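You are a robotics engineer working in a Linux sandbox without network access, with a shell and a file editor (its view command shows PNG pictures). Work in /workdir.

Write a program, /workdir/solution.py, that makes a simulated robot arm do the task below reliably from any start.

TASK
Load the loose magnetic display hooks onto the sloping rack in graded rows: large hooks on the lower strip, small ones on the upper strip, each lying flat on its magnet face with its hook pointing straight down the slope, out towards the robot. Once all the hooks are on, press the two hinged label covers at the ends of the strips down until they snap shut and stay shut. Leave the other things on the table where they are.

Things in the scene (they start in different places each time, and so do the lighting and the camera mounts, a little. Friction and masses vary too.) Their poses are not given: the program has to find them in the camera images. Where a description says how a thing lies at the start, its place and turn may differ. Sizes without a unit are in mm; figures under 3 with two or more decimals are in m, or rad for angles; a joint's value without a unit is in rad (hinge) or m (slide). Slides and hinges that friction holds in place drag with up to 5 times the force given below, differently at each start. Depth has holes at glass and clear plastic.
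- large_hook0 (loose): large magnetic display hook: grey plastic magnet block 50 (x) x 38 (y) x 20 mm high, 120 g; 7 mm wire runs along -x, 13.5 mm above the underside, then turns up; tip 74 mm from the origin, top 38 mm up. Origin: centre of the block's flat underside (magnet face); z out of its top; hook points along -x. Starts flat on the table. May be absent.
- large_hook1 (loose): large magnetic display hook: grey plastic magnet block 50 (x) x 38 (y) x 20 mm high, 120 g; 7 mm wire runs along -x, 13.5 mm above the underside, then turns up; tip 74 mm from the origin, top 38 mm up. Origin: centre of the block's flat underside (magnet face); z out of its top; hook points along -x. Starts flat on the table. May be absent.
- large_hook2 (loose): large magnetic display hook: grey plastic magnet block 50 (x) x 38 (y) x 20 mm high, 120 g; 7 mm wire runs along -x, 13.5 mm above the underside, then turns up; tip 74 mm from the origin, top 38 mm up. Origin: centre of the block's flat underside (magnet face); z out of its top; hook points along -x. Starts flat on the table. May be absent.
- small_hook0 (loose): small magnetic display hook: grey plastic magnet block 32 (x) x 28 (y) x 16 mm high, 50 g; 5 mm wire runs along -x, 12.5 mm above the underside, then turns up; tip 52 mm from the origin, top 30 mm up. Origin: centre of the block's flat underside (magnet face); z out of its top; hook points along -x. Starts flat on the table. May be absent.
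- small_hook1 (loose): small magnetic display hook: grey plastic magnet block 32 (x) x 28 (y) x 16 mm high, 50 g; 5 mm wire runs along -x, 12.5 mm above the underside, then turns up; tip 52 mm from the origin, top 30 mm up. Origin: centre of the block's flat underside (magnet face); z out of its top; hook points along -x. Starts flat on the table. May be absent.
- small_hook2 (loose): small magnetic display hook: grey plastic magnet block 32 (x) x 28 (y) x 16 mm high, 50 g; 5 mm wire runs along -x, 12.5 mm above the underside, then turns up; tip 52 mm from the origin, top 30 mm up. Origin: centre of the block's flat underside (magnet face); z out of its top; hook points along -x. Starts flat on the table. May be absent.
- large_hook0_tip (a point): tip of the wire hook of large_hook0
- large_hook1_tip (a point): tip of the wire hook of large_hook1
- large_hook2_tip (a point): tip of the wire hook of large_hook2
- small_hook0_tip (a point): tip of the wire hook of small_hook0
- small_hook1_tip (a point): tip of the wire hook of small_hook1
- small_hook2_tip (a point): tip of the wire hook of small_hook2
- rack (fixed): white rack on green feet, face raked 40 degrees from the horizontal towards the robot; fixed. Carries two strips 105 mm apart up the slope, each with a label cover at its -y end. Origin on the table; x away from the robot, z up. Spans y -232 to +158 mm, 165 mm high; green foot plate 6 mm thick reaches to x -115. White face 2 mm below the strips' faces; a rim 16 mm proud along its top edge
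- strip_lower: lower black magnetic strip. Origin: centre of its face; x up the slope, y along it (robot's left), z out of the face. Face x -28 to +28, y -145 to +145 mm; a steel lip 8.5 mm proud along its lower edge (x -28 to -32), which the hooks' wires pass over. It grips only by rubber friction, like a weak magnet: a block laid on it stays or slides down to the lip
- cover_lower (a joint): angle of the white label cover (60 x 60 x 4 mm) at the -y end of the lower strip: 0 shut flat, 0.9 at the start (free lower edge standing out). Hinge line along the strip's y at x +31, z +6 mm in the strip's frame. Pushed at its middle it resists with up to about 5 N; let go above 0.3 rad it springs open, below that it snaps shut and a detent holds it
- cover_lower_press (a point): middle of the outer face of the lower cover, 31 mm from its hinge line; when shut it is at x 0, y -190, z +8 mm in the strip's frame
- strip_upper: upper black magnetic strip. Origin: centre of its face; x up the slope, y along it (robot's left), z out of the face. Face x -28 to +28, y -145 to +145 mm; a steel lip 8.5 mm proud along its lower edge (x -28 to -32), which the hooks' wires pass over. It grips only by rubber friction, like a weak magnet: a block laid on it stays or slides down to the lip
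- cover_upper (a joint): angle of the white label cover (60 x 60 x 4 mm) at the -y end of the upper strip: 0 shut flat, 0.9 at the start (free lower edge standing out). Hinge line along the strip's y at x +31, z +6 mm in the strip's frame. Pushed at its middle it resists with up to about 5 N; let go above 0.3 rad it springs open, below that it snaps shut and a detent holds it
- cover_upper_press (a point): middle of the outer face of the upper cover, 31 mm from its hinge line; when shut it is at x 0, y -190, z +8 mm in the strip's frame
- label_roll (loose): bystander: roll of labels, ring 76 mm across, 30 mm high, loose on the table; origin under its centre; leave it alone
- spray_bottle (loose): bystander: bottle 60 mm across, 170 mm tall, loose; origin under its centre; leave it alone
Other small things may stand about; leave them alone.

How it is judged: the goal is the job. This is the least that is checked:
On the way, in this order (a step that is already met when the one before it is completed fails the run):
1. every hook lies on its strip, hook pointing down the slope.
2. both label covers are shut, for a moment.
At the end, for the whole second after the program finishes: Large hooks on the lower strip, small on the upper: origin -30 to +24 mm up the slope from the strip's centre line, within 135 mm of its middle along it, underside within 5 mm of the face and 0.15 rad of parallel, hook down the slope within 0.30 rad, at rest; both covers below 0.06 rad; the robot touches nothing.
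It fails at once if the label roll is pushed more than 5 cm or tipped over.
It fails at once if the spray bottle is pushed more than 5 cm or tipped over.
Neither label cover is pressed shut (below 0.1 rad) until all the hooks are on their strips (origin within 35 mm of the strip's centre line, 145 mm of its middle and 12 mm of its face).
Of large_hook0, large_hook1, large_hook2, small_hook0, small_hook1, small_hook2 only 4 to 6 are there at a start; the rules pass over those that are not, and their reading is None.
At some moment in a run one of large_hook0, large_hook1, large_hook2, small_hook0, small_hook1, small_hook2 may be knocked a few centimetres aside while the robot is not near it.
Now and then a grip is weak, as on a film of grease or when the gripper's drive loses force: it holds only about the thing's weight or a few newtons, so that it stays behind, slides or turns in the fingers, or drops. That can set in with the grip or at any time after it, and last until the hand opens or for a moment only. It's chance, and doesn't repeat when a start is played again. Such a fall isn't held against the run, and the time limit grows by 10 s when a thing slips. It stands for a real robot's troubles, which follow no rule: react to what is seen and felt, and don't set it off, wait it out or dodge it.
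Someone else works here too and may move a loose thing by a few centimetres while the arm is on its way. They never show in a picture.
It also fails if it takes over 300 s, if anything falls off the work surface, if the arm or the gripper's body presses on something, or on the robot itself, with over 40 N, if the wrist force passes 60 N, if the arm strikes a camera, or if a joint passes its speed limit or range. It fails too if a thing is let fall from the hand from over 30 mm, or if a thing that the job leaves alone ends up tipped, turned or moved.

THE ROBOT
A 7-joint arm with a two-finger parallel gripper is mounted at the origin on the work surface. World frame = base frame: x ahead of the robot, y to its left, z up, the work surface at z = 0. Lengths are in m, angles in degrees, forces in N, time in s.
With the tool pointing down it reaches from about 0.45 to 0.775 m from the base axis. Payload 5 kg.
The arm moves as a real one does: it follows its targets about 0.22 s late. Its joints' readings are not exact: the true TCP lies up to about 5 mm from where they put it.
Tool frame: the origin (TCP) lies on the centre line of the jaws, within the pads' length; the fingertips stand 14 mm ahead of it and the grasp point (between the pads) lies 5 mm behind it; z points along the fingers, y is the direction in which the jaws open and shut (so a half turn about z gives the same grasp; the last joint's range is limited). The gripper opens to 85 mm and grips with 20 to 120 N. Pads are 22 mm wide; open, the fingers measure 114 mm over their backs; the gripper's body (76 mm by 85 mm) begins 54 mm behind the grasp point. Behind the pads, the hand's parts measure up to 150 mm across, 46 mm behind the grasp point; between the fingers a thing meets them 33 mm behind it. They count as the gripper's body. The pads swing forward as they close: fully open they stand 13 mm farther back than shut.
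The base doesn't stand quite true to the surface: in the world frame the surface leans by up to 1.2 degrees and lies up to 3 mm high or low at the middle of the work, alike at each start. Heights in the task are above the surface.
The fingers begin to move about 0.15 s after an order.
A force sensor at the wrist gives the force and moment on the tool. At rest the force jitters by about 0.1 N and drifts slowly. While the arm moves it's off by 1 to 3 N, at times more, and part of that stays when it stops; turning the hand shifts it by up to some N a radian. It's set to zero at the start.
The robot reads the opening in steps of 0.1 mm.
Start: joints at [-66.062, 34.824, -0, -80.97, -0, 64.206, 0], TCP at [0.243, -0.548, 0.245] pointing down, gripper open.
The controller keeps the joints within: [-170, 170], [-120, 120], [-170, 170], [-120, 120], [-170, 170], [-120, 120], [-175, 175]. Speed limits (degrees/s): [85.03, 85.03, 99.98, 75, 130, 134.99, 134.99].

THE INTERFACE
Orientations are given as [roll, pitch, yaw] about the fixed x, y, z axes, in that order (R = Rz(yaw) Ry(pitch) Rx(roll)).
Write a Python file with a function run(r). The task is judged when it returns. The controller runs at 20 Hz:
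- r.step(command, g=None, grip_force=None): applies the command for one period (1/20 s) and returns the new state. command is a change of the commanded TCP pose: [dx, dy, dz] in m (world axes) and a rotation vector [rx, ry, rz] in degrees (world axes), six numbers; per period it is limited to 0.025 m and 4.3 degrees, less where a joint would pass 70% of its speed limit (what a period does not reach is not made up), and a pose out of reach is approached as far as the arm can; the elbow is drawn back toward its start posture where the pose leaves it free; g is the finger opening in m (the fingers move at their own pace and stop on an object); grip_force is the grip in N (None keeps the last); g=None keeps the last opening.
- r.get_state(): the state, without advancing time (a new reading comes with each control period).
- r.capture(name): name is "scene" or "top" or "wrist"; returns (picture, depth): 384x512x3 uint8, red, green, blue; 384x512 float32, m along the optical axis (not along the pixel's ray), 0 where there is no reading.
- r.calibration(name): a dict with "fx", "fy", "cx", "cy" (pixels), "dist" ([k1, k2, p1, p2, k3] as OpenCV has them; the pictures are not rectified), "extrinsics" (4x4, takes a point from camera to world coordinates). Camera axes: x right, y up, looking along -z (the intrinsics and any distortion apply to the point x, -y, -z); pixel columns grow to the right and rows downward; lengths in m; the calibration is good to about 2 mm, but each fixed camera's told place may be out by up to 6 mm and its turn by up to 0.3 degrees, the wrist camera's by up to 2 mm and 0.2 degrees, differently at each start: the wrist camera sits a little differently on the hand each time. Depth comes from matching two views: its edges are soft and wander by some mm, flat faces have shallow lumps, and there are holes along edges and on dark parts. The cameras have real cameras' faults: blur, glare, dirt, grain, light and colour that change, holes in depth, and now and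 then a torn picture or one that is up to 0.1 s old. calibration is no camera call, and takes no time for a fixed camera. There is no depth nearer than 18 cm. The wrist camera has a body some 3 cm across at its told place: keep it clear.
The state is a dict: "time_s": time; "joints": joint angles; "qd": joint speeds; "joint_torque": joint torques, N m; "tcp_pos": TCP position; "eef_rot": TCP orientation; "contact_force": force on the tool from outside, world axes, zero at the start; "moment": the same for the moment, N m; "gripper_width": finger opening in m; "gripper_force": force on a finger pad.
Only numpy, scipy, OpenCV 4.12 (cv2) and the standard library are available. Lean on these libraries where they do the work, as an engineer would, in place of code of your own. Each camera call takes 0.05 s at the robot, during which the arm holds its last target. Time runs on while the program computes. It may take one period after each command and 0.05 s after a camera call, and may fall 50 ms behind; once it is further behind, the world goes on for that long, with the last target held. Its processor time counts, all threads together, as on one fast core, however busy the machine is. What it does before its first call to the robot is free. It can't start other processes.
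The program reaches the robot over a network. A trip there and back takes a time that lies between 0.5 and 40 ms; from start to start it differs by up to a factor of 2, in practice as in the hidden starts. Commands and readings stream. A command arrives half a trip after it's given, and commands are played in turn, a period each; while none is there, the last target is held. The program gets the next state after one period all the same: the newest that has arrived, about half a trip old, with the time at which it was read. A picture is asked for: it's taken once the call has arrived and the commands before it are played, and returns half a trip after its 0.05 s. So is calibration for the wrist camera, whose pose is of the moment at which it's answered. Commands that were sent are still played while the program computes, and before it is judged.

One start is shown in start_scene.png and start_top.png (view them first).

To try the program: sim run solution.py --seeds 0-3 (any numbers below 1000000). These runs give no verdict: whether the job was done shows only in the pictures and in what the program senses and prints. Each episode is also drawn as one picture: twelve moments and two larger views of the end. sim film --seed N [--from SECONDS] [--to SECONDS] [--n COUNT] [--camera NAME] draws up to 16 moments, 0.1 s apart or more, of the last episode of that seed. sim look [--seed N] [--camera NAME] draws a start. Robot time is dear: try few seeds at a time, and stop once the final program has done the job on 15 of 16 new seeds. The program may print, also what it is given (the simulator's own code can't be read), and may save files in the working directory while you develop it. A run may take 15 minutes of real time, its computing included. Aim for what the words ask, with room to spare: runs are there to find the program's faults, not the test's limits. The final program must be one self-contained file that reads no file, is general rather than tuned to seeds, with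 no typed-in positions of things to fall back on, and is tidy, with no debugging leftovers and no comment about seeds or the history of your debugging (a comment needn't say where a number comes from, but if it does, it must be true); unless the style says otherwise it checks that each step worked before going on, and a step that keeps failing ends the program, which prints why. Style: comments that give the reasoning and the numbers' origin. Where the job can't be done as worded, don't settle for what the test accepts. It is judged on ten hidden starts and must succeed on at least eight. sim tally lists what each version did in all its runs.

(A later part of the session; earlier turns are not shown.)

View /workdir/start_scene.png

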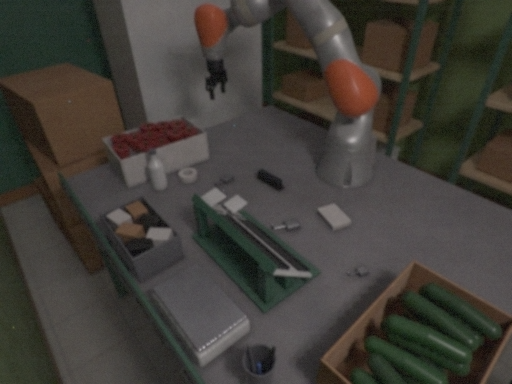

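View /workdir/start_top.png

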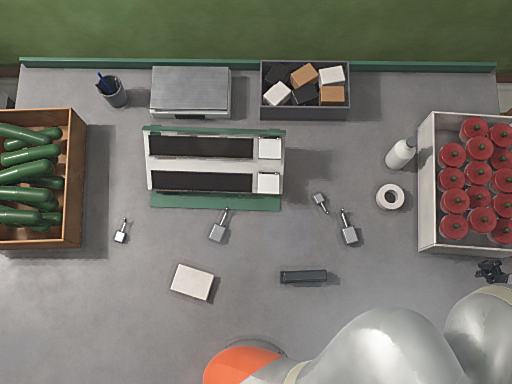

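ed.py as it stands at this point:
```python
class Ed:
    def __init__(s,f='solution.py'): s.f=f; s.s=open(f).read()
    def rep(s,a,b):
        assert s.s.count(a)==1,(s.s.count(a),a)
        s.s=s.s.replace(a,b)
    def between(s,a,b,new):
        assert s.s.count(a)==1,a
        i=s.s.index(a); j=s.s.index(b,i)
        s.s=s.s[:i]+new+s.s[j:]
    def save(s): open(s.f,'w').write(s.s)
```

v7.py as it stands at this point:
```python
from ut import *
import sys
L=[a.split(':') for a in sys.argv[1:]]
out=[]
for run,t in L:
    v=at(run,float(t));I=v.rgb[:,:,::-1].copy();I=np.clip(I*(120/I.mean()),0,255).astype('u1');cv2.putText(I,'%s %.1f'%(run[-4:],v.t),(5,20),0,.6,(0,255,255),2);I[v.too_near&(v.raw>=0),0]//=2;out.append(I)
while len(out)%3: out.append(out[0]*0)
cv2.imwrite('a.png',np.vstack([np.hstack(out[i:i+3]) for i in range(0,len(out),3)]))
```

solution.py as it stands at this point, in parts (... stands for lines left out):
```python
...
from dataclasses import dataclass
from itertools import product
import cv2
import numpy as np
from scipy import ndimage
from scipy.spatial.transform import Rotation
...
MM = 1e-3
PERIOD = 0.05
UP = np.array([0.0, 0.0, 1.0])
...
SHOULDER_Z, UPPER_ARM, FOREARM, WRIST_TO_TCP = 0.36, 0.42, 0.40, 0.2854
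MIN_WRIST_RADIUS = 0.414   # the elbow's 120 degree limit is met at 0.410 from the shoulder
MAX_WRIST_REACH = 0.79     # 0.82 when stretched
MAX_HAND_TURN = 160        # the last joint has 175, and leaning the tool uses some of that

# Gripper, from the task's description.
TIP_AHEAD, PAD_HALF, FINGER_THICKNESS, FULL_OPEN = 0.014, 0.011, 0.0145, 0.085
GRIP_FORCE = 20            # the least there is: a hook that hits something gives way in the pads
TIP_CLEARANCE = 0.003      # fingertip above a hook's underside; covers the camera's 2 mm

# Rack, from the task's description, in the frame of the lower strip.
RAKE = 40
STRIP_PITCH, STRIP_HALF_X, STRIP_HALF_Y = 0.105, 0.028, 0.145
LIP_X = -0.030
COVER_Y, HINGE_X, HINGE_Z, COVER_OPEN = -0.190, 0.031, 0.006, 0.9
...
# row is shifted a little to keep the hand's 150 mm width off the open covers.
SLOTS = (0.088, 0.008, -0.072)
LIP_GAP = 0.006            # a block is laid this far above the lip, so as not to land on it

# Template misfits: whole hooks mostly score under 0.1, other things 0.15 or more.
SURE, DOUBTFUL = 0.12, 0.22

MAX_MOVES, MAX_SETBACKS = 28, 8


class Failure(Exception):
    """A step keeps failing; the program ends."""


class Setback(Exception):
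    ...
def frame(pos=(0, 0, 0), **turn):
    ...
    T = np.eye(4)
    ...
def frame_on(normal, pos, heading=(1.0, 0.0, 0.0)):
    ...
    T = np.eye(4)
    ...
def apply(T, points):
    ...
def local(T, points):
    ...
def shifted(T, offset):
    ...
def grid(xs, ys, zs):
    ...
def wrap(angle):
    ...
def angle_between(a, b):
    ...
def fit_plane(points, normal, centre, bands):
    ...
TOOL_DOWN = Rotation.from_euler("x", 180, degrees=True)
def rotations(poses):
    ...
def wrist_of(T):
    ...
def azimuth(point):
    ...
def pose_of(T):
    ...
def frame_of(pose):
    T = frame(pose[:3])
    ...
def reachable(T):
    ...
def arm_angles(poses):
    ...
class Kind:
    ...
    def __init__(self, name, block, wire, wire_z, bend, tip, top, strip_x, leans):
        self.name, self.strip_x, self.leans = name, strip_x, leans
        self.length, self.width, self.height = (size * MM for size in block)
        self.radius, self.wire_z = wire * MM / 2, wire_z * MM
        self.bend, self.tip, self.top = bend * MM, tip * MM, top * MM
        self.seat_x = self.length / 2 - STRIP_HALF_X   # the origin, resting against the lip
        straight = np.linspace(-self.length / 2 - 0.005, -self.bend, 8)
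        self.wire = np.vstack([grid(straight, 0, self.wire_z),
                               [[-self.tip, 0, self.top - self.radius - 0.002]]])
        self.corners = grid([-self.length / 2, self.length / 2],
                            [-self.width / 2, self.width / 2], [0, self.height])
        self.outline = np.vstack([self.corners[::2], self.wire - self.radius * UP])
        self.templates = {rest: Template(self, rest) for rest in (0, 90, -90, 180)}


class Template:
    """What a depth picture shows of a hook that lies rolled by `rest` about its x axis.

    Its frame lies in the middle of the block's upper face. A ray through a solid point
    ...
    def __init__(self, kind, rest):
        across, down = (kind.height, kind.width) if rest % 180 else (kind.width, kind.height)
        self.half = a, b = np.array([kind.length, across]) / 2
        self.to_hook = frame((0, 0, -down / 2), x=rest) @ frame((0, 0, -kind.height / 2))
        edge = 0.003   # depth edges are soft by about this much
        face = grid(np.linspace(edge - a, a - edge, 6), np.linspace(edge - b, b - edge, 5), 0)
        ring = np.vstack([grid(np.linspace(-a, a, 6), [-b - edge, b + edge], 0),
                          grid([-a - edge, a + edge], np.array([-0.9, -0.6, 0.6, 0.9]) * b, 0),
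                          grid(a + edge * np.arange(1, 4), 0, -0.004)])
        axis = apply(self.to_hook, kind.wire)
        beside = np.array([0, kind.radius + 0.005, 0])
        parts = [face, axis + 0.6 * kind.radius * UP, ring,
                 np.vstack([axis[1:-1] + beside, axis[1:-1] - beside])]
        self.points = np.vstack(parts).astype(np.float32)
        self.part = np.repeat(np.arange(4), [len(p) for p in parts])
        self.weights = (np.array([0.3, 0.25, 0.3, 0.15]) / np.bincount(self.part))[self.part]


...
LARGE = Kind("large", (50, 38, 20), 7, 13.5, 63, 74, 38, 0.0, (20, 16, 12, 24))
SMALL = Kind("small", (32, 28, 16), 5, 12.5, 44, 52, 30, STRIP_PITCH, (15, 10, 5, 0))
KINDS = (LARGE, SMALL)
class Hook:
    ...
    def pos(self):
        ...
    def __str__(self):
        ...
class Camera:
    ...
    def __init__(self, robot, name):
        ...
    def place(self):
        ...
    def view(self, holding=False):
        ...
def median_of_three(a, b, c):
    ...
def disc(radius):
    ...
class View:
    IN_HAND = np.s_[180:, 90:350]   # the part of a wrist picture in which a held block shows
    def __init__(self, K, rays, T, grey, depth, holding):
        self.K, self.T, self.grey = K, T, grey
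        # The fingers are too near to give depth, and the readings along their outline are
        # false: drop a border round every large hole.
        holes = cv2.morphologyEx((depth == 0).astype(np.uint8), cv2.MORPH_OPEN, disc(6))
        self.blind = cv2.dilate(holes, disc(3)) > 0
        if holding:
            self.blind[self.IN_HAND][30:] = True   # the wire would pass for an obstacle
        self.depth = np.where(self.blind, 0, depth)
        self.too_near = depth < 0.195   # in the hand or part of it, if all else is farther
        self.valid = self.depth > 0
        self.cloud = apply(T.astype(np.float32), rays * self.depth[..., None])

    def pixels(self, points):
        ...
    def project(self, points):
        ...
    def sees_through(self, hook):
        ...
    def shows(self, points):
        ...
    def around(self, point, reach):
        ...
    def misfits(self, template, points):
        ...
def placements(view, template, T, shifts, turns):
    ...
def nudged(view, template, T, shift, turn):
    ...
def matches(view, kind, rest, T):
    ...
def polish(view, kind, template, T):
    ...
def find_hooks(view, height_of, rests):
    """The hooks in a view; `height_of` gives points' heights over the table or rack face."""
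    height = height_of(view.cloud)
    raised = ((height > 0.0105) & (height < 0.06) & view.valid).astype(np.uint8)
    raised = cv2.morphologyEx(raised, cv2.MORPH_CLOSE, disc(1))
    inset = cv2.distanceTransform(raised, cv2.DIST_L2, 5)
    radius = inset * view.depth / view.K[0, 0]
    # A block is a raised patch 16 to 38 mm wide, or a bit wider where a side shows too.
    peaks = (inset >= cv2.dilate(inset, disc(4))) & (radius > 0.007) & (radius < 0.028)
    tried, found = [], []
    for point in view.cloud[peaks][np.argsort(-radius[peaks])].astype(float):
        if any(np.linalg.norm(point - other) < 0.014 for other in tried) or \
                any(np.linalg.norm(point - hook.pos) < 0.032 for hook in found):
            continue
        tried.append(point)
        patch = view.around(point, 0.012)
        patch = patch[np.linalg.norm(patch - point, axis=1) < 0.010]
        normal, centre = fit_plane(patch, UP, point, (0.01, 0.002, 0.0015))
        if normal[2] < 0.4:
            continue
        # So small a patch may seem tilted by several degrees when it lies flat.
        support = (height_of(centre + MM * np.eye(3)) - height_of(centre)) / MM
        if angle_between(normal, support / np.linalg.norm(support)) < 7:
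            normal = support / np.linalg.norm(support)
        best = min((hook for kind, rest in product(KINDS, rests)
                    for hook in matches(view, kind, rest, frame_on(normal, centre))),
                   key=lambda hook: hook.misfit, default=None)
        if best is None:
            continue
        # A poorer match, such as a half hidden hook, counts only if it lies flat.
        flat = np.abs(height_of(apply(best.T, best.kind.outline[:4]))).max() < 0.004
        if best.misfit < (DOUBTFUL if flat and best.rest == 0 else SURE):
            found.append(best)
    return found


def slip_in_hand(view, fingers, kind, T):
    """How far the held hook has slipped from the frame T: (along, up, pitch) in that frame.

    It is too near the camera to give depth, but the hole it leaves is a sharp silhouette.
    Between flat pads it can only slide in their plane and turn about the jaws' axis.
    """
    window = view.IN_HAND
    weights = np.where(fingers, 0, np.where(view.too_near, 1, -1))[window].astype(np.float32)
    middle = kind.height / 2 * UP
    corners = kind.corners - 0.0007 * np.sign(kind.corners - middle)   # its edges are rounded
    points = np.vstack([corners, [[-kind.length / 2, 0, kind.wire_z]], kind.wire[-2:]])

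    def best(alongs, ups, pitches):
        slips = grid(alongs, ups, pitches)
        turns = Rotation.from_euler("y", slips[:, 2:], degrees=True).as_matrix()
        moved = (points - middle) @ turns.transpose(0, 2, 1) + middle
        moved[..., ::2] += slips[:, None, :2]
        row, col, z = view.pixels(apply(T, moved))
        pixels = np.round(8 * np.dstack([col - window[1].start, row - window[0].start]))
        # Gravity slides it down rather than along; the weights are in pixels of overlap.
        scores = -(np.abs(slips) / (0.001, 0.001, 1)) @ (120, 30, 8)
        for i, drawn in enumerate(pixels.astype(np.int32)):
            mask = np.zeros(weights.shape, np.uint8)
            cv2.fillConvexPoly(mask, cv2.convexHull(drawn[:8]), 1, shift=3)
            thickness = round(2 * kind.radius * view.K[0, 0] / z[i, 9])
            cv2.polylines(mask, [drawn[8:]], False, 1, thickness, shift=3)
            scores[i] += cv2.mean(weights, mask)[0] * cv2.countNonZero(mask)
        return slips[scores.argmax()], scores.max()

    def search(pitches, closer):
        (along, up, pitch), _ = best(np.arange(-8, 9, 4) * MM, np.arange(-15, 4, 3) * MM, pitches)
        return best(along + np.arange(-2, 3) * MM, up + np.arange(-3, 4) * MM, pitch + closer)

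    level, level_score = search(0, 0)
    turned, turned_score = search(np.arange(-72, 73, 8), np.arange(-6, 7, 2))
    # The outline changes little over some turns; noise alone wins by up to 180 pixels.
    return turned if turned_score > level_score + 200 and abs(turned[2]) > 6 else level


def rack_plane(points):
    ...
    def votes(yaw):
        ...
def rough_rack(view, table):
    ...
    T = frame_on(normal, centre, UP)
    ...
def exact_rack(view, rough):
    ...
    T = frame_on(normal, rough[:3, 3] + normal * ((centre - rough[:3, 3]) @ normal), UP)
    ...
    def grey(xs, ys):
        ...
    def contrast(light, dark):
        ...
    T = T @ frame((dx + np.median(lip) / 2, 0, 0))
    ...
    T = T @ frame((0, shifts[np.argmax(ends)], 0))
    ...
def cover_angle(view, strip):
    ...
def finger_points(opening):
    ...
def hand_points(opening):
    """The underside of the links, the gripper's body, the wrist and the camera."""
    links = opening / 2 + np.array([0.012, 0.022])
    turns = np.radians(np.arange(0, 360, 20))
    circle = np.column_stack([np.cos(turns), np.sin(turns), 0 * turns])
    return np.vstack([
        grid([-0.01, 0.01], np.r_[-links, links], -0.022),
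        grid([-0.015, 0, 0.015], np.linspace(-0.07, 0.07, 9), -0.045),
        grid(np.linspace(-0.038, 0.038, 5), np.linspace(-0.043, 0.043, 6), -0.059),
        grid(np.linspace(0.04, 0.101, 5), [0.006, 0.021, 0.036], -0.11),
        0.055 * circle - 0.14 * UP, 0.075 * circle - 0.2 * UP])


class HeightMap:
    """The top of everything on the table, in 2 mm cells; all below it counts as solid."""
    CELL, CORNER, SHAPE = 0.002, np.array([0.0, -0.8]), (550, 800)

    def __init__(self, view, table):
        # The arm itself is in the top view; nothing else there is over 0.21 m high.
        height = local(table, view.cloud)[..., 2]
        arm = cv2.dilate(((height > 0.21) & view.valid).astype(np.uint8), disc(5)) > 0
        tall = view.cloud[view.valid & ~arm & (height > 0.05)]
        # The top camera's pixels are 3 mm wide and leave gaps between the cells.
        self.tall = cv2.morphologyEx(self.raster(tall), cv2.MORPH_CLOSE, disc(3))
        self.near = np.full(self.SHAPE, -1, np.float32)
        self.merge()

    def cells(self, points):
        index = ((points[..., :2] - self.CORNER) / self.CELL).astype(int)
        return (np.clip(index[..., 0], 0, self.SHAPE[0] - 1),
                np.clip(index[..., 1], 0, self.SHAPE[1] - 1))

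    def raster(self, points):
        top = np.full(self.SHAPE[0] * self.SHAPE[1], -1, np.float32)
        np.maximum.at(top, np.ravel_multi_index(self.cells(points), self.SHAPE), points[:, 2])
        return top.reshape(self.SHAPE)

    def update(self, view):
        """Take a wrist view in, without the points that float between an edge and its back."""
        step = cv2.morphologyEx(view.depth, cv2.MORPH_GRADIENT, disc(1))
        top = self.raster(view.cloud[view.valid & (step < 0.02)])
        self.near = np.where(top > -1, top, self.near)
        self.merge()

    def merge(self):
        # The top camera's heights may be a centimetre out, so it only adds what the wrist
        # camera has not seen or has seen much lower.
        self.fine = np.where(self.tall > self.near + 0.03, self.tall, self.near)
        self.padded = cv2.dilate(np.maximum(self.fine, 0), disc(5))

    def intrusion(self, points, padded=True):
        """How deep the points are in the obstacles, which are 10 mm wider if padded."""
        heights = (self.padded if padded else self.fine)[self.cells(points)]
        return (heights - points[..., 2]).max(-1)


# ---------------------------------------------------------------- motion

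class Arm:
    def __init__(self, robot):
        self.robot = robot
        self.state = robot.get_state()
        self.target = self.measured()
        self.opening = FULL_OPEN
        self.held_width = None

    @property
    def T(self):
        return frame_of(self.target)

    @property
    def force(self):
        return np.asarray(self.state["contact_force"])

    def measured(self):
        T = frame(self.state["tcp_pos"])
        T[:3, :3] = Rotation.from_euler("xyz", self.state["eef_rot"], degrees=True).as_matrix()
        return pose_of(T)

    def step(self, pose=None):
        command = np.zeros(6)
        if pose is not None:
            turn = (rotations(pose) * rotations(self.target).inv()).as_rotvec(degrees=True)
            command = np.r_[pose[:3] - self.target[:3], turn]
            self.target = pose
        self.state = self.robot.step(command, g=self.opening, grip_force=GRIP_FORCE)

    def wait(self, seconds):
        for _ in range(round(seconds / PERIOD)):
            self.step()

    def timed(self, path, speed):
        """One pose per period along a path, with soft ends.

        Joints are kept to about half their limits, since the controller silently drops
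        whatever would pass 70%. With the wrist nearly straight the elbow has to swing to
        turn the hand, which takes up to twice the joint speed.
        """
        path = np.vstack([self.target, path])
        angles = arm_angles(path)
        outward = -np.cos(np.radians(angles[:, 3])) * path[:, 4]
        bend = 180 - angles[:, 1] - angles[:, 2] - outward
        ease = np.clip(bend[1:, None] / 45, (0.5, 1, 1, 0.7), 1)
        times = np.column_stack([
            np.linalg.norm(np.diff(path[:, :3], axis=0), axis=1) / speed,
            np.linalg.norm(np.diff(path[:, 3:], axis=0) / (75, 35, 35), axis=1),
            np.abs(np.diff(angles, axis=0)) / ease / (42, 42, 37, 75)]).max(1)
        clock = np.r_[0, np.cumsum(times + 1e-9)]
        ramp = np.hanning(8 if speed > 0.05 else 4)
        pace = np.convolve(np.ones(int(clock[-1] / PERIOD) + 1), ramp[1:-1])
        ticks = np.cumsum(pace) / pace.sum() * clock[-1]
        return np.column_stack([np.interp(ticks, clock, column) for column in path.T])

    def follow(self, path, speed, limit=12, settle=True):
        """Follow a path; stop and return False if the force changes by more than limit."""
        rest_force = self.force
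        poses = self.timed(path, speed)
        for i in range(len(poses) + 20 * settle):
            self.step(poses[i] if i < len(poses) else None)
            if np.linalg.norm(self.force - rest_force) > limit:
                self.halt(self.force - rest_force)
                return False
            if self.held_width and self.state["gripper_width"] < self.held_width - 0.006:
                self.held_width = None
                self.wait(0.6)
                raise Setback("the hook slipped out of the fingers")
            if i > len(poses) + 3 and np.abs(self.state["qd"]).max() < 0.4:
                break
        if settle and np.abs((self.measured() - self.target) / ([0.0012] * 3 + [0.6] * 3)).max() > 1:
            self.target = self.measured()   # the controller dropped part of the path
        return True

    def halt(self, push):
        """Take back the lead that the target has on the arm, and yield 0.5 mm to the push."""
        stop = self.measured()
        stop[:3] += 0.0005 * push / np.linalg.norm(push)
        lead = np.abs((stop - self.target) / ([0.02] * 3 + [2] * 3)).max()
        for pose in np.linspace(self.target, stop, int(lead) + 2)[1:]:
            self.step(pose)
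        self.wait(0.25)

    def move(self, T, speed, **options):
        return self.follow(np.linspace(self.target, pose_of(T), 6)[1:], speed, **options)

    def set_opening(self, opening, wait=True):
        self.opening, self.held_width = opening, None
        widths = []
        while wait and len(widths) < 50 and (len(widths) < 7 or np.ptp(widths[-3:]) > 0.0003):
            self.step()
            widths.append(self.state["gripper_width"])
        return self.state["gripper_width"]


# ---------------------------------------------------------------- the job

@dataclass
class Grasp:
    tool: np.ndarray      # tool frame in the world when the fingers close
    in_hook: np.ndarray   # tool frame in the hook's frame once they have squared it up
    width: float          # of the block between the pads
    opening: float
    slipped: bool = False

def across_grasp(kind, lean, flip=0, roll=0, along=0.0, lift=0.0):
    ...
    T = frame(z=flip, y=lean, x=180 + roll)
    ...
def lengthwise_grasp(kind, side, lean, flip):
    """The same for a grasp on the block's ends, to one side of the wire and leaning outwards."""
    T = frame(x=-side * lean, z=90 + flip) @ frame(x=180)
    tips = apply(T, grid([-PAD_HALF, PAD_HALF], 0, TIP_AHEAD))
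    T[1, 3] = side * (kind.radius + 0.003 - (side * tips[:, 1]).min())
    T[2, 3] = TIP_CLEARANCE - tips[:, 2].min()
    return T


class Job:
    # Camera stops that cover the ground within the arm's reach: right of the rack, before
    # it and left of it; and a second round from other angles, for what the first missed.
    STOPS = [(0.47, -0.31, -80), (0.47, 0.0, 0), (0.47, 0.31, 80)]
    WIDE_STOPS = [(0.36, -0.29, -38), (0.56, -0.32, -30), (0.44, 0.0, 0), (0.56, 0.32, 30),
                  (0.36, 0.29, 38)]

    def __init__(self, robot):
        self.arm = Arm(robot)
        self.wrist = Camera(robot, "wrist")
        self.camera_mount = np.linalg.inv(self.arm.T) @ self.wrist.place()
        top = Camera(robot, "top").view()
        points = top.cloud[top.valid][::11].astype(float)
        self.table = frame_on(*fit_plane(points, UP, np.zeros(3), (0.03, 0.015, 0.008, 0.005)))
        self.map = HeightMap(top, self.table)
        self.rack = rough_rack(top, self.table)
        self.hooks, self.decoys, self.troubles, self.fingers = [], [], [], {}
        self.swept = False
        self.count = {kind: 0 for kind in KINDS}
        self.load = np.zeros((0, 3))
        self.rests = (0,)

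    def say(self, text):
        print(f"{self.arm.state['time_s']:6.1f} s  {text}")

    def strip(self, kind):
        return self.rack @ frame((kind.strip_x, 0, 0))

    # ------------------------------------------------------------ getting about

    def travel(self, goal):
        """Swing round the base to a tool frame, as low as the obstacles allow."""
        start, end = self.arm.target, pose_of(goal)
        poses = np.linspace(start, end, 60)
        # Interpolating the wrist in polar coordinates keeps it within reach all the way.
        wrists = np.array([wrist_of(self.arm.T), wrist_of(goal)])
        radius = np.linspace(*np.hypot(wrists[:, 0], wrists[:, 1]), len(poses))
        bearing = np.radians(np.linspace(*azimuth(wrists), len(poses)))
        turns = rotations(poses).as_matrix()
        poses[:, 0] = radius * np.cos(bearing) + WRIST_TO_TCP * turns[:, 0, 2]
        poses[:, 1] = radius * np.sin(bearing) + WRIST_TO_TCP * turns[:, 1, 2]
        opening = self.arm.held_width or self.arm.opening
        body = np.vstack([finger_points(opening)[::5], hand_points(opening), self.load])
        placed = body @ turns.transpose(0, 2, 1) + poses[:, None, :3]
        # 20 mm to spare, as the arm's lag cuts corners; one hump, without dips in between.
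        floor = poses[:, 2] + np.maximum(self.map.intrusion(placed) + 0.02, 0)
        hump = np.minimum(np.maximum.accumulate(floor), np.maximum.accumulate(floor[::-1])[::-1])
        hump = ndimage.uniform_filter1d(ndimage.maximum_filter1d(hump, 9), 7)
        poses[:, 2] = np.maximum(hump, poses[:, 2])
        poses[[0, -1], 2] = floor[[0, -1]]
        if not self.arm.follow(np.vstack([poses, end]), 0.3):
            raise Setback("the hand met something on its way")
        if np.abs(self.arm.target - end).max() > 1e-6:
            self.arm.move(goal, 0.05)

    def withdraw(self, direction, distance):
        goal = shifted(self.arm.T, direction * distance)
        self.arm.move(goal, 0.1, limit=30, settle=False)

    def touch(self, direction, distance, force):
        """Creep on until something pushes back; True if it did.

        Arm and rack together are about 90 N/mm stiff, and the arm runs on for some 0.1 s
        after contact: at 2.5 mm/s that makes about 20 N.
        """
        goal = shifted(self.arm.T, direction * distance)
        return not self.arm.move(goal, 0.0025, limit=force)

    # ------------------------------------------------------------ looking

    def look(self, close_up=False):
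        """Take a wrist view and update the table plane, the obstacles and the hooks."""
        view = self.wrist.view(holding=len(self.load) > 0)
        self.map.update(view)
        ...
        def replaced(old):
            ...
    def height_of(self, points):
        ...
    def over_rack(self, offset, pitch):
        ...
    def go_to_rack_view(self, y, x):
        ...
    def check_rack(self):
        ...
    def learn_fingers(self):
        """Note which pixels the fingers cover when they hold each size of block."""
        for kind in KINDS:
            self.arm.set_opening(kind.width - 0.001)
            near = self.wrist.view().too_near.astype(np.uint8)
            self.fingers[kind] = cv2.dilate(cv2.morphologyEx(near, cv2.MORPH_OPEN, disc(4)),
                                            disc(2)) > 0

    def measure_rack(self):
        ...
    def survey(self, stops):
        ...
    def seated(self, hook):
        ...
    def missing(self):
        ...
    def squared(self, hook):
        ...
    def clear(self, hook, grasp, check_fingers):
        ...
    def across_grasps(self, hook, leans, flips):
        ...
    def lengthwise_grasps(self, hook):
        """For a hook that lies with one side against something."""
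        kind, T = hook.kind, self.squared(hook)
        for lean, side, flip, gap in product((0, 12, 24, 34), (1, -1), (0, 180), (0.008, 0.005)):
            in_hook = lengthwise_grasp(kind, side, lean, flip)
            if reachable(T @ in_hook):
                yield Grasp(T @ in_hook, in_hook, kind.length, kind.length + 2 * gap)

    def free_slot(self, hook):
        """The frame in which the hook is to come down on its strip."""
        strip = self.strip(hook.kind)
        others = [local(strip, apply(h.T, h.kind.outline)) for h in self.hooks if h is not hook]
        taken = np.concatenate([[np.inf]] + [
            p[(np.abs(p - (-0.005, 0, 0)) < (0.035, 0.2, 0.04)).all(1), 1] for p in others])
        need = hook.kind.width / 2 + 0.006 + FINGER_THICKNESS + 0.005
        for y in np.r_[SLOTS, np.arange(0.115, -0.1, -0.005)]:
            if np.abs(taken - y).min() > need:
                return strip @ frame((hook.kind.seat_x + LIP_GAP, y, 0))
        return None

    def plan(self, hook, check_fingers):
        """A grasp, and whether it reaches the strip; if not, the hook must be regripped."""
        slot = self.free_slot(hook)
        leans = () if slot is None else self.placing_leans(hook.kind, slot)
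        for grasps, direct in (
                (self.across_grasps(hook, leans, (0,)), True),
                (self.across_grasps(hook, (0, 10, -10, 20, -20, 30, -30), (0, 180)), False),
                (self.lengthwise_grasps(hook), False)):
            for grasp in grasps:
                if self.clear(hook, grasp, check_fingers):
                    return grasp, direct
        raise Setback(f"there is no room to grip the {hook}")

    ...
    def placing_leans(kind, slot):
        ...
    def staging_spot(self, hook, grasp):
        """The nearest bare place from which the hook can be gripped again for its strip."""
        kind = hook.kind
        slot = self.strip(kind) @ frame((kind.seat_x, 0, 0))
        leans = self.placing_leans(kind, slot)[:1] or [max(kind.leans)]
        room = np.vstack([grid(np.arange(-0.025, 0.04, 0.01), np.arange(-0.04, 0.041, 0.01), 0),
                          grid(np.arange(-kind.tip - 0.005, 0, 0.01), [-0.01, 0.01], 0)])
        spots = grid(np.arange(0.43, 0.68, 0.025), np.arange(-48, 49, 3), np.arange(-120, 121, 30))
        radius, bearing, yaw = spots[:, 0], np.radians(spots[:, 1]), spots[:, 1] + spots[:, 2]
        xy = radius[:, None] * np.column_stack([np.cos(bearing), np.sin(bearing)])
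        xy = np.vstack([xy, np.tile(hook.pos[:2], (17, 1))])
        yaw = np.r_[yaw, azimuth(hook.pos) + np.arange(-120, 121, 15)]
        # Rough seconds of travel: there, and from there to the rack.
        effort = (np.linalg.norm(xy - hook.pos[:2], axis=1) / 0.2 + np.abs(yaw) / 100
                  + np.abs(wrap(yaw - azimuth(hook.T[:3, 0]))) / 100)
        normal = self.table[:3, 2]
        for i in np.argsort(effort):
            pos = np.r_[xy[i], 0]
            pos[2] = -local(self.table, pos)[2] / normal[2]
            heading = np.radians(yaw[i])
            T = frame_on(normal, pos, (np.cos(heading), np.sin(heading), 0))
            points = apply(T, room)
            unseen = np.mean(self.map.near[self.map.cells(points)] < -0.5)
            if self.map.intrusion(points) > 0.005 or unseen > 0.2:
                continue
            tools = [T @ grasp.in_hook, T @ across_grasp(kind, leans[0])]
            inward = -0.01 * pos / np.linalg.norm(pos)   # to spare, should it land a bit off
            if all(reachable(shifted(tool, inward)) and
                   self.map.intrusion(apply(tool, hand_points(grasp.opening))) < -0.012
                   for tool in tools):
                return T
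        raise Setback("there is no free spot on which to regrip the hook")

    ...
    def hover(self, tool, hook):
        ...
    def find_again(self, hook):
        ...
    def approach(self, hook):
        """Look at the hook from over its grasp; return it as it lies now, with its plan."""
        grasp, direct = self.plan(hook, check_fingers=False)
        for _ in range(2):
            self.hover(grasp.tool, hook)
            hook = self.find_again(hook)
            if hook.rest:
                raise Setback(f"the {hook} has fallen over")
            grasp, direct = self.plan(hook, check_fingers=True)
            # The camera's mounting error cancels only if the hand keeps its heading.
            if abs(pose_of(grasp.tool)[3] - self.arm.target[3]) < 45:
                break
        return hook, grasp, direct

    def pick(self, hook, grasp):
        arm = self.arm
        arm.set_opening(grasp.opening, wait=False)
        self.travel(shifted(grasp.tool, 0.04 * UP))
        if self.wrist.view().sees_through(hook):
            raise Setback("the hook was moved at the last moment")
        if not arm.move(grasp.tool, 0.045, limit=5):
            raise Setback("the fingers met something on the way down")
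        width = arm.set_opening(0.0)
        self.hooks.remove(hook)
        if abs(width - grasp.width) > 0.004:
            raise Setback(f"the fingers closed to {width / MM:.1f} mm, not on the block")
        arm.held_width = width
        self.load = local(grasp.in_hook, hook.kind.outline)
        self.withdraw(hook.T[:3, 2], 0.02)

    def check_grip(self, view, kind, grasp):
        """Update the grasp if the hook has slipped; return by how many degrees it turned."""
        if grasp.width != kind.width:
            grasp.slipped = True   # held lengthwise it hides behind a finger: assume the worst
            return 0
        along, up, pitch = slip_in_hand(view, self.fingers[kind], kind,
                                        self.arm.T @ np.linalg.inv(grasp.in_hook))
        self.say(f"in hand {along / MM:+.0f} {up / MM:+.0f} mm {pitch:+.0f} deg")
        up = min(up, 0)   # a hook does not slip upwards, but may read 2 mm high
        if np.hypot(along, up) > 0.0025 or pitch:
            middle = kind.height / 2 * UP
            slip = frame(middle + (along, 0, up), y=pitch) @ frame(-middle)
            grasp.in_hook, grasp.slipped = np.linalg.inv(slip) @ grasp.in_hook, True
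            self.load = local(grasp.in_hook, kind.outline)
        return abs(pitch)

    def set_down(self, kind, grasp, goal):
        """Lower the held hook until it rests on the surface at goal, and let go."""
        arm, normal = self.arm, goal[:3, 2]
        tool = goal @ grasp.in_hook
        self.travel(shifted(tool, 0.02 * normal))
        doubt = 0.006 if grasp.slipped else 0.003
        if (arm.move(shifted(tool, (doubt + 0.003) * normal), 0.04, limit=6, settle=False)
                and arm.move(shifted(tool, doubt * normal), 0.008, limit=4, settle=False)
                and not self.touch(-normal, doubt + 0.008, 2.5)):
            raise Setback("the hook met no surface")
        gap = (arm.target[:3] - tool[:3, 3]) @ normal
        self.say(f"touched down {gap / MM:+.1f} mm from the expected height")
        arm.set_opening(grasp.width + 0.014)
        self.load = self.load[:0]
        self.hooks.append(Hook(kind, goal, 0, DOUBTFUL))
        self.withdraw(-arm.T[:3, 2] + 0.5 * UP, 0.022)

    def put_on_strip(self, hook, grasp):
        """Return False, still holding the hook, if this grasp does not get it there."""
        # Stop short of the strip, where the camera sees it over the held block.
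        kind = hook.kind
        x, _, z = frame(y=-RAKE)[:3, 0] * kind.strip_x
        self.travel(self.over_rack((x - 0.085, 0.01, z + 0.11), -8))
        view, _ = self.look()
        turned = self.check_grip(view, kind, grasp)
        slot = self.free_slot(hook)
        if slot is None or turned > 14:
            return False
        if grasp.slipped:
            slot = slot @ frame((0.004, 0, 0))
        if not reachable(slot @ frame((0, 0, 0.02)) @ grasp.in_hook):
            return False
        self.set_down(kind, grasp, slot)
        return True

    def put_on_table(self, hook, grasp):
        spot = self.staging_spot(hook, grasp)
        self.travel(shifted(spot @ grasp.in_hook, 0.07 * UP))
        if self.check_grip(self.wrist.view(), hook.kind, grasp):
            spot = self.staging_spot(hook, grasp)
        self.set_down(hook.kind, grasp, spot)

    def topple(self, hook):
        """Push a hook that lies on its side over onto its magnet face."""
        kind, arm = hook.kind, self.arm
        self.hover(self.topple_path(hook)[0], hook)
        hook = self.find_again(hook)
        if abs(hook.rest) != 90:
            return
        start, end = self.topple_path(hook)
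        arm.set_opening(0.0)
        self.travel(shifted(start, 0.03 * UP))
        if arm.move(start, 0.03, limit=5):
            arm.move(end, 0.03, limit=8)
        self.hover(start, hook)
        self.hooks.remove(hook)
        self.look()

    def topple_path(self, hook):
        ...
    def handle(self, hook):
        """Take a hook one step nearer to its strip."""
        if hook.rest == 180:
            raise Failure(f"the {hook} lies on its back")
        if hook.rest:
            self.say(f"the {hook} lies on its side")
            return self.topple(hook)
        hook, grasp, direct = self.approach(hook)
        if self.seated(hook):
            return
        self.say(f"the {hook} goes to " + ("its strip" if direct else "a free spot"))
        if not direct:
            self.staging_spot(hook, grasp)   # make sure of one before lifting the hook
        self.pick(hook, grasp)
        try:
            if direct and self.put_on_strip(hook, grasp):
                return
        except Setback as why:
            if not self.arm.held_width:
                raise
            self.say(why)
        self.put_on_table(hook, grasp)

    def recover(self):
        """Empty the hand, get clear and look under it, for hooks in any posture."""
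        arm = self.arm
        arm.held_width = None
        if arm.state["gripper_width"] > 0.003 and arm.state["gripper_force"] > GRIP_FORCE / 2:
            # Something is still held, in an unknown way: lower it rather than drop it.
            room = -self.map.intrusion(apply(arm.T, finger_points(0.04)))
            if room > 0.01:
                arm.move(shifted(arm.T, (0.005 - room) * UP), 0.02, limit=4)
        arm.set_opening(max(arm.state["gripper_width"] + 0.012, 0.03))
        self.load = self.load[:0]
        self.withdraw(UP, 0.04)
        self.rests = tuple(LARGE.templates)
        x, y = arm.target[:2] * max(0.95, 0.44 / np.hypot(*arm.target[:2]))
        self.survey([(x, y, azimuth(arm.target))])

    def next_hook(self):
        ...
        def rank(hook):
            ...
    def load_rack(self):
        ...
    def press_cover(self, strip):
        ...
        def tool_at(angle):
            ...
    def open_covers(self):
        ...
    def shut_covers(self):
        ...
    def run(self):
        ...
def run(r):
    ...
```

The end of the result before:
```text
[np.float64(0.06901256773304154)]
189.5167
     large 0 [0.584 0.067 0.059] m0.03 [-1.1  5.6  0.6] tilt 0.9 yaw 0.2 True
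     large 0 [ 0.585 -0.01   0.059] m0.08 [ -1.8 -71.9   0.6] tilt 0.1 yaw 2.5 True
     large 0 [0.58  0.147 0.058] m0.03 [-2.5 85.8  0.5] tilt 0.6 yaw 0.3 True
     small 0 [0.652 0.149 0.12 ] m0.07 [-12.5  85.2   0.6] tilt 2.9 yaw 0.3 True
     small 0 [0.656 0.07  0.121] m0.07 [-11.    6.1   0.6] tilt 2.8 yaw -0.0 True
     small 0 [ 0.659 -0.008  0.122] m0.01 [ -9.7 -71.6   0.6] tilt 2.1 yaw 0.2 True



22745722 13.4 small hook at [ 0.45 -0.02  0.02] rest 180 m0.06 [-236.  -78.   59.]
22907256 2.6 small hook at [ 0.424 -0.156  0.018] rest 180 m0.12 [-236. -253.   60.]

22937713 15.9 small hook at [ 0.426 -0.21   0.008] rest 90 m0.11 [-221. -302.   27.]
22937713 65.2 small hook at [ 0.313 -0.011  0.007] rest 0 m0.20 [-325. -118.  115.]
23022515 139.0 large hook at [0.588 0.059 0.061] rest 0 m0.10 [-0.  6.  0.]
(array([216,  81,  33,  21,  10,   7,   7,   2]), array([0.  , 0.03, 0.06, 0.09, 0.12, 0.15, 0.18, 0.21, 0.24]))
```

```bash
cd /workdir; python3 - <<'E'
from ed import Ed
e=Ed();rep=e.rep
rep('''                    for hook in matches(view, kind, rest, frame_on(normal, centre))),
''','''                    for hook in matches(view, kind, rest, frame_on(normal, centre))
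                    if height_of(apply(hook.T, kind.extremes)).min() > -0.005),   # not sunk in
''')
rep('''        self.templates = {''','''        self.extremes = np.vstack([self.corners, self.wire[-1]])
        self.templates = {''')
e.save()
E
cat > exp.py <<'E'

def _exp(self):
    self.survey(self.STOPS[:1]); self.learn_fingers(); self.measure_rack(); self.survey(self.STOPS[1:])
    for kind in KINDS:
        hook=min((h for h in self.hooks if h.kind is kind and h.rest==0),key=lambda h:abs(h.pos[1]-.25))
        hook,g,d=self.approach(hook); self.pick(hook,g)
        spot=self.staging_spot(hook,g)
        if kind is LARGE:
            t=spot@g.in_hook; self.travel(shifted(t,.01*UP)); self.touch(-UP,.015,2.5)
            p0=self.arm.target.copy()
            for i in range(40):
                self.arm.step(self.arm.target-np.r_[0,0,.00005,0,0,0]); f=self.arm.force[2]
                if i%4==0: print(round((p0[2]-self.arm.state['tcp_pos'][2])*1e3,2),f.round(1))
                if f>45: break
            self.withdraw(UP,.03)
        y=.3 if kind is LARGE else -.18
        p=np.r_[.52 if kind is LARGE else .46,y,.3]; self.travel(frame(p,x=180))
        T=frame(p,x=180+(-80 if kind is LARGE else 80)); print(reachable(T)); self.arm.follow(np.linspace(self.arm.target,pose_of(T),20),.15)
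        self.arm.move(shifted(T,-.205*UP),.1)
        self.arm.set_opening(.06); self.load=self.load[:0]; self.withdraw(UP,.2)
        self.arm.follow(np.linspace(self.arm.target,pose_of(frame(p,x=180)),20),.15)
        self.recover()
        print([(str(h),h.rest,round(h.misfit,2)) for h in self.hooks])
        for i in range(2):
            for h in [h for h in self.hooks if h.rest][:1]:
                self.handle(h); print([(str(h),h.rest,round(h.misfit,2)) for h in self.hooks])
Job.run=_exp
E
rm -r d/run_2274* d/run_229*; cat solution.py exp.py tail.py > t.py; sim run t.py --seeds 7
```

```text
seed 7: stopped at 39.00 s: the arm or the gripper's body pressed on something with over 40 N (gripper body/arm wrist3 on cucumber_carton_c2) (39.0 s, 1.74 s of it while the program computed)
  peaks (forces smoothed over 0.04 s; joint_speed as a share of its limit): {'wrist_N': 49.26, 'joint_speed': 0.66}
  printed:
    d/run_23689487
    0.17 -1.3
    0.12 -1.4
    0.27 -1.3
    0.45 0.5
    0.5 7.6
    0.55 14.4
    0.59 21.2
    0.64 28.1
    0.69 35.0
    0.74 41.7
    True
    qmin [ -66.   14.  -44. -105.  -35.   42.  -41.] qmax [ 60.  92.  25. -27.  28. 120.  50.]
    F [(29.9, 49)]
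seed 7 drawn, picture: /workdir/pics/film_24_7.png
1 run
```

```bash
cd /workdir; python3 - <<'E'
from ed import Ed
e=Ed();rep=e.rep
rep("GRIP_FORCE = 20            # the least there is: a hook that hits something gives way in the pads\n","GRIP_FORCE = 25            # ample for 120 g\n")
e.between("    def halt(self","    def move(",'''    def halt(self, push):
        """Take back the target's lead on the arm, with a brief kick away from the push."""
        stop = self.measured()
        away = np.r_[push / np.linalg.norm(push), 0, 0, 0]
        lead = np.abs((stop - self.target) / ([0.015] * 3 + [2] * 3)).max()
        for pose in np.linspace(self.target, stop + 0.003 * away, int(lead) + 2)[1:]:
            self.step(pose)
        self.step(stop + 0.0002 * away)
        self.wait(0.25)

''')
e.between("        Arm and rack together","    # ------------------------------------------------------------ looking",'''        A contact is some 100 N/mm stiff and the arm runs on for about 0.1 s, so this
        speed keeps the peak near half the 60 N limit.
        """
        goal = shifted(self.arm.T, direction * distance)
        return not self.arm.move(goal, 0.0035, limit=force)

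''')
rep("        self.too_near = depth < 0.195   # in the hand or part of it, if all else is farther\n","        self.hole, self.far = depth == 0, depth > 0.2\n")
rep("holes = cv2.morphologyEx((depth == 0).astype(np.uint8), cv2.MORPH_OPEN, disc(6))","holes = cv2.morphologyEx(self.hole.astype(np.uint8), cv2.MORPH_OPEN, disc(6))")
rep("        self.hole, self.far = depth == 0, depth > 0.2\n","")
rep("        self.K, self.T, self.grey = K, T, grey\n","        self.K, self.T, self.grey = K, T, grey\n        self.hole, self.far = depth == 0, depth > 0.2\n")
rep("weights = np.where(fingers, 0, np.where(view.too_near, 1, -1))[window].astype(np.float32)","weights = ((view.hole.astype(np.float32) - view.far) * ~fingers)[window]")
rep('''            near = self.wrist.view().too_near.astype(np.uint8)
            self.fingers[kind] = cv2.dilate(cv2.morphologyEx(near, cv2.MORPH_OPEN, disc(4)),
''','''            hole = self.wrist.view().hole.astype(np.uint8)
            self.fingers[kind] = cv2.dilate(cv2.morphologyEx(hole, cv2.MORPH_OPEN, disc(4)),
''')
e.between("    def set_down(","    def topple(self",'''    def set_down(self, kind, grasp, goal):
        """Lower the held hook until it rests on the surface at goal, and let go.

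        Return False, still holding it, if it has turned in the fingers on the way.
        """
        arm, normal = self.arm, goal[:3, 2]
        self.travel(shifted(goal @ grasp.in_hook, 0.02 * normal + 0.045 * UP))
        if self.check_grip(self.wrist.view(), kind, grasp) > MAX_TURN:
            return False
        tool = goal @ grasp.in_hook
        # The picture may miss a slip of 4 mm, so the slow part starts higher than that.
        doubt = 0.010 if grasp.slipped else 0.007
        path = [pose_of(shifted(tool, rise * normal)) for rise in (0.02, doubt)]
        if (arm.follow(path, 0.07, limit=6, settle=False)
                and not self.touch(-normal, doubt + 0.008, 2.5)):
            raise Setback("the hook met no surface")
        gap = (arm.target[:3] - tool[:3, 3]) @ normal
        self.say(f"touched down {gap / MM:+.1f} mm from the expected height")
        arm.set_opening(grasp.width + 0.014)
        self.load = self.load[:0]
        self.hooks.append(Hook(kind, goal, 0, DOUBTFUL))
        self.withdraw(-arm.T[:3, 2] + 0.5 * UP, 0.022)
        return True

    def put_on_strip(self, hook, grasp):
        """Return False, still holding the hook, if this grasp does not get it there."""
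        # Stop short of the strip, where the camera sees it over the held block.
        kind = hook.kind
        x, _, z = frame(y=-RAKE)[:3, 0] * kind.strip_x
        self.travel(self.over_rack((x - 0.085, 0.01, z + 0.11), -8))
        view, _ = self.look()
        turned = self.check_grip(view, kind, grasp)
        slot = self.free_slot(hook)
        if slot is None or turned > MAX_TURN:
            return False
        if grasp.slipped:
            slot = slot @ frame((0.003, 0, 0))
        return (reachable(slot @ frame((0, 0, 0.02)) @ grasp.in_hook)
                and self.set_down(kind, grasp, slot))

    def put_on_table(self, hook, grasp):
        for _ in range(3):
            if self.set_down(hook.kind, grasp, self.staging_spot(hook, grasp)):
                return
        raise Setback("the hook keeps turning in the fingers")

''')
rep("MAX_MOVES, MAX_SETBACKS = 28, 8","MAX_TURN = 14   # a hook that has turned more than this in the fingers is gripped afresh\nMAX_MOVES, MAX_SETBACKS = 28, 8")
rep("(0.005 - room) * UP), 0.02, limit=4)","(0.005 - room) * UP), 0.012, limit=3)")
e.save()
e=Ed('exp.py')
e.between("        if kind is LARGE:\n            t=","        y=.3","")
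e.rep("y=.3 if kind is LARGE else -.18","y=.25 if kind is LARGE else -.25")
e.rep(".52 if kind is LARGE else .46",".44")
e.rep("(-80 if kind is LARGE else 80)","(80 if kind is LARGE else -80)")
e.save()
E
sed -i 's/v.too_near&(v.raw>=0)/v.hole/' v7.py
cat solution.py exp.py tail.py > t.py; sim run t.py --seeds 7
```

```text
seed 7: ran (78.38 s, 4.72 s of it while the program computed)
  peaks (forces smoothed over 0.04 s; joint_speed as a share of its limit): {'wrist_N': 8.17, 'joint_speed': 0.47}; upsets: ['large_hook2 knocked at 33.7 s']
  printed:
    d/run_23788184
    True
    [('large hook at [ 0.342 -0.285  0.006]', 0, np.float64(0.06)), ('large hook at [0.413 0.274 0.003]', 0, np.float64(0.02)), ('small hook at [0.342 0.308 0.002]', 0, np.float64(0.01)), ('small hook at [0.414 0.142 0.003]', 0, np.float64(0.05))]
    True
    [('large hook at [0.413 0.272 0.002]', 0, np.float64(0.01)), ('large hook at [ 0.341 -0.289  0.006]', 0, np.float64(0.02)), ('small hook at [ 0.475 -0.274  0.006]', 0, np.float64(0.05)), ('small hook at [0.412 0.134 0.002]', 0, np.float64(0.08))]
    qmin [ -66.   14.  -33. -119.  -76.   26. -123.] qmax [ 70.  69.  33. -81.  72.  74. 106.]
    F [(56.0, 14)]
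seed 7 drawn, picture: /workdir/pics/film_25_7.png
1 run
```

```bash
cd /workdir; python3 - <<'E'
from ed import Ed
e=Ed();rep=e.rep
rep('''        self.templates = {rest: Template(self, rest) for rest in (0, 90, -90, 180)}
''','''        self.templates = {rest: Template(self, rest) for rest in (0, 90, -90, 180)}

    def lying(self, rest):
        """The hook's frame in that of its support, when it is rolled by `rest`."""
        down = self.width if rest % 180 else self.height
        return frame(down / 2 * UP, x=rest) @ frame(-self.height / 2 * UP)
''')
rep("self.to_hook = frame((0, 0, -down / 2), x=rest) @ frame((0, 0, -kind.height / 2))","self.to_hook = frame(-down * UP) @ kind.lying(rest)")
rep('''class Job:
''','''def corner_grasp(kind, side, flip):
    """A grasp on the ends of a hook that lies on its back, slanting in over one long edge.

    A quarter turn about the jaws' axis then lays the hook on its side.
    """
    T = frame((0, side * kind.width / 2, 0), x=-side * 135)
    return (T @ frame((0, -side * 0.003, -kind.height / 2), z=90 + flip, x=180)
            @ frame(-TIP_AHEAD * UP))


class Job:
''')
rep('''    slipped: bool = False
''','''    rest: int = 0         # how the hook is to lie afterwards
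    slipped: bool = False
''')
rep('''    def free_slot(self''','''    def corner_grasps(self, hook):
        kind = hook.kind
        for side, flip, gap in product((1, -1), (0, 180), (0.008, 0.005)):
            in_hook = corner_grasp(kind, side, flip)
            if reachable(hook.T @ in_hook):
                yield Grasp(hook.T @ in_hook, in_hook, kind.length, kind.length + 2 * gap,
                            rest=90 * side)

    def free_slot(self''')
e.between("        for grasps, direct in (","            for grasp in grasps:",'''        choices = [(self.corner_grasps(hook), False)] if hook.rest == 180 else [
            (self.across_grasps(hook, leans, (0,)), True),
            (self.across_grasps(hook, (0, 10, -10, 20, -20, 30, -30), (0, 180)), False),
            (self.lengthwise_grasps(hook), False)]
        for grasps, direct in choices:
''')
rep("tools = [T @ grasp.in_hook, T @","tools = [T @ kind.lying(grasp.rest) @ grasp.in_hook, T @")
rep('''            if hook.rest:
                raise Setback(f"the {hook} has fallen over")''','''            if abs(hook.rest) == 90:
                raise Setback(f"the {hook} has fallen over")''')
rep('''        self.load = local(grasp.in_hook, hook.kind.outline)
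        self.withdraw(hook.T[:3, 2], 0.02)''','''        self.load = local(grasp.in_hook, hook.kind.extremes)
        self.withdraw(UP if hook.rest else hook.T[:3, 2], 0.02)''')
rep("self.load = local(grasp.in_hook, kind.outline)","self.load = local(grasp.in_hook, kind.extremes)")
rep("self.extremes = np.vstack([self.corners, self.wire[-1]])","self.extremes = np.vstack([self.corners, self.wire[3], self.wire[-2:]])")
rep("def set_down(self, kind, grasp, goal):","def set_down(self, kind, grasp, spot):")
rep("on the surface at goal,","on the surface at spot,")
rep("arm, normal = self.arm, goal[:3, 2]\n","arm, normal, goal = self.arm, spot[:3, 2], spot @ kind.lying(grasp.rest)\n")
rep("Hook(kind, goal, 0, DOUBTFUL)","Hook(kind, goal, grasp.rest, DOUBTFUL)")
rep('''        if hook.rest == 180:
            raise Failure(f"the {hook} lies on its back")
        if hook.rest:
''','''        if abs(hook.rest) == 90:
''')
rep('''("its strip" if direct else "a free spot"))''','''("its strip" if direct else "a free spot")
                 + ", to be turned off its back" * (hook.rest == 180))''')
e.save()
E
cat > exp.py <<'E'

def _exp(self):
    self.survey(self.STOPS[:1]); self.learn_fingers(); self.measure_rack(); self.survey(self.STOPS[1:])
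    self.rests=tuple(LARGE.templates)
    show=lambda: print([(str(h),h.rest,round(float(h.misfit),2)) for h in self.hooks])
    for kind in KINDS:
        hook=min((h for h in self.hooks if h.kind is kind and h.rest==0),key=lambda h:abs(h.pos[1]-.2))
        hook,g,d=self.approach(hook)
        # flat -> side
        G=[]
        for side,flip in product((1,-1),(0,180)):
            ih=lengthwise_grasp(kind,side,38,flip); ih[1,3]-=side*.002
            G.append(Grasp(hook.T@ih,ih,kind.length,kind.length+.016,rest=90*side))
        g=[g for g in G if reachable(g.tool) and self.clear(hook,g,True)][0]
        self.pick(hook,g); self.put_on_table(hook,g)
        hook=self.hooks[-1]
        self.hover(self.topple_path(hook)[0],hook); hook=self.find_again(hook); show()
        # side -> back
        G=[]
        for flip in (0,180):
            ih=corner_grasp(kind,np.sign(hook.rest),flip); G.append(Grasp(hook.T@ih,ih,kind.length,kind.length+.016,rest=180))
        G=[g for g in G if reachable(g.tool) and self.clear(hook,g,True)]
        if G:
            g=G[0]; self.pick(hook,g); spot=self.staging_spot(hook,g)
            ly=kind.lying; kind.lying=lambda r: frame((kind.length/2,0,0),y=11 if kind is LARGE else 12.5)@frame((-kind.length/2,0,0))@ly(r)
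            self.set_down(kind,g,spot); kind.lying=ly
            self.recover(); show()
        for i in range(3):
            for h in [h for h in self.hooks if h.rest][:1]:
                try: self.handle(h)
                except Setback as w: self.say(w); self.recover()
                show()
Job.run=_exp
E
cat solution.py exp.py tail.py > t.py; sim run t.py --seeds 6
```

```text
seed 6: stopped at 15.52 s: the program stopped with an error, or used up its computing time (15.52 s, 1.35 s of it while the program computed)
  peaks (forces smoothed over 0.04 s; joint_speed as a share of its limit): {'wrist_N': 2.18, 'joint_speed': 0.41}
  printed:
    Traceback (most recent call last):
      File "/workdir/t.py", line 1379, in run
        try: _run(s)
             ~~~~^^^
      File "/workdir/t.py", line 1325, in run
        Job(r).run()
        ~~~~~~~~~~^^
      File "/workdir/t.py", line 1341, in _exp
        g=[g for g in G if reachable(g.tool) and self.clear(hook,g,True)][0]
          ~~~~~~~~~~~~~~~~~~~~~~~~~~~~~~~~~~~~~~~~~~~~~~~~~~~~~~~~~~~~~~~^^^
    IndexError: list index out of range
    d/run_23930137
    qmin [ -66.   14.   -1. -108.  -30.   42.  -58.] qmax [ 29.  35.  22. -81.  -0.  71.  47.]
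    F []
seed 6 drawn, picture: /workdir/pics/film_26_6.png
1 run
```

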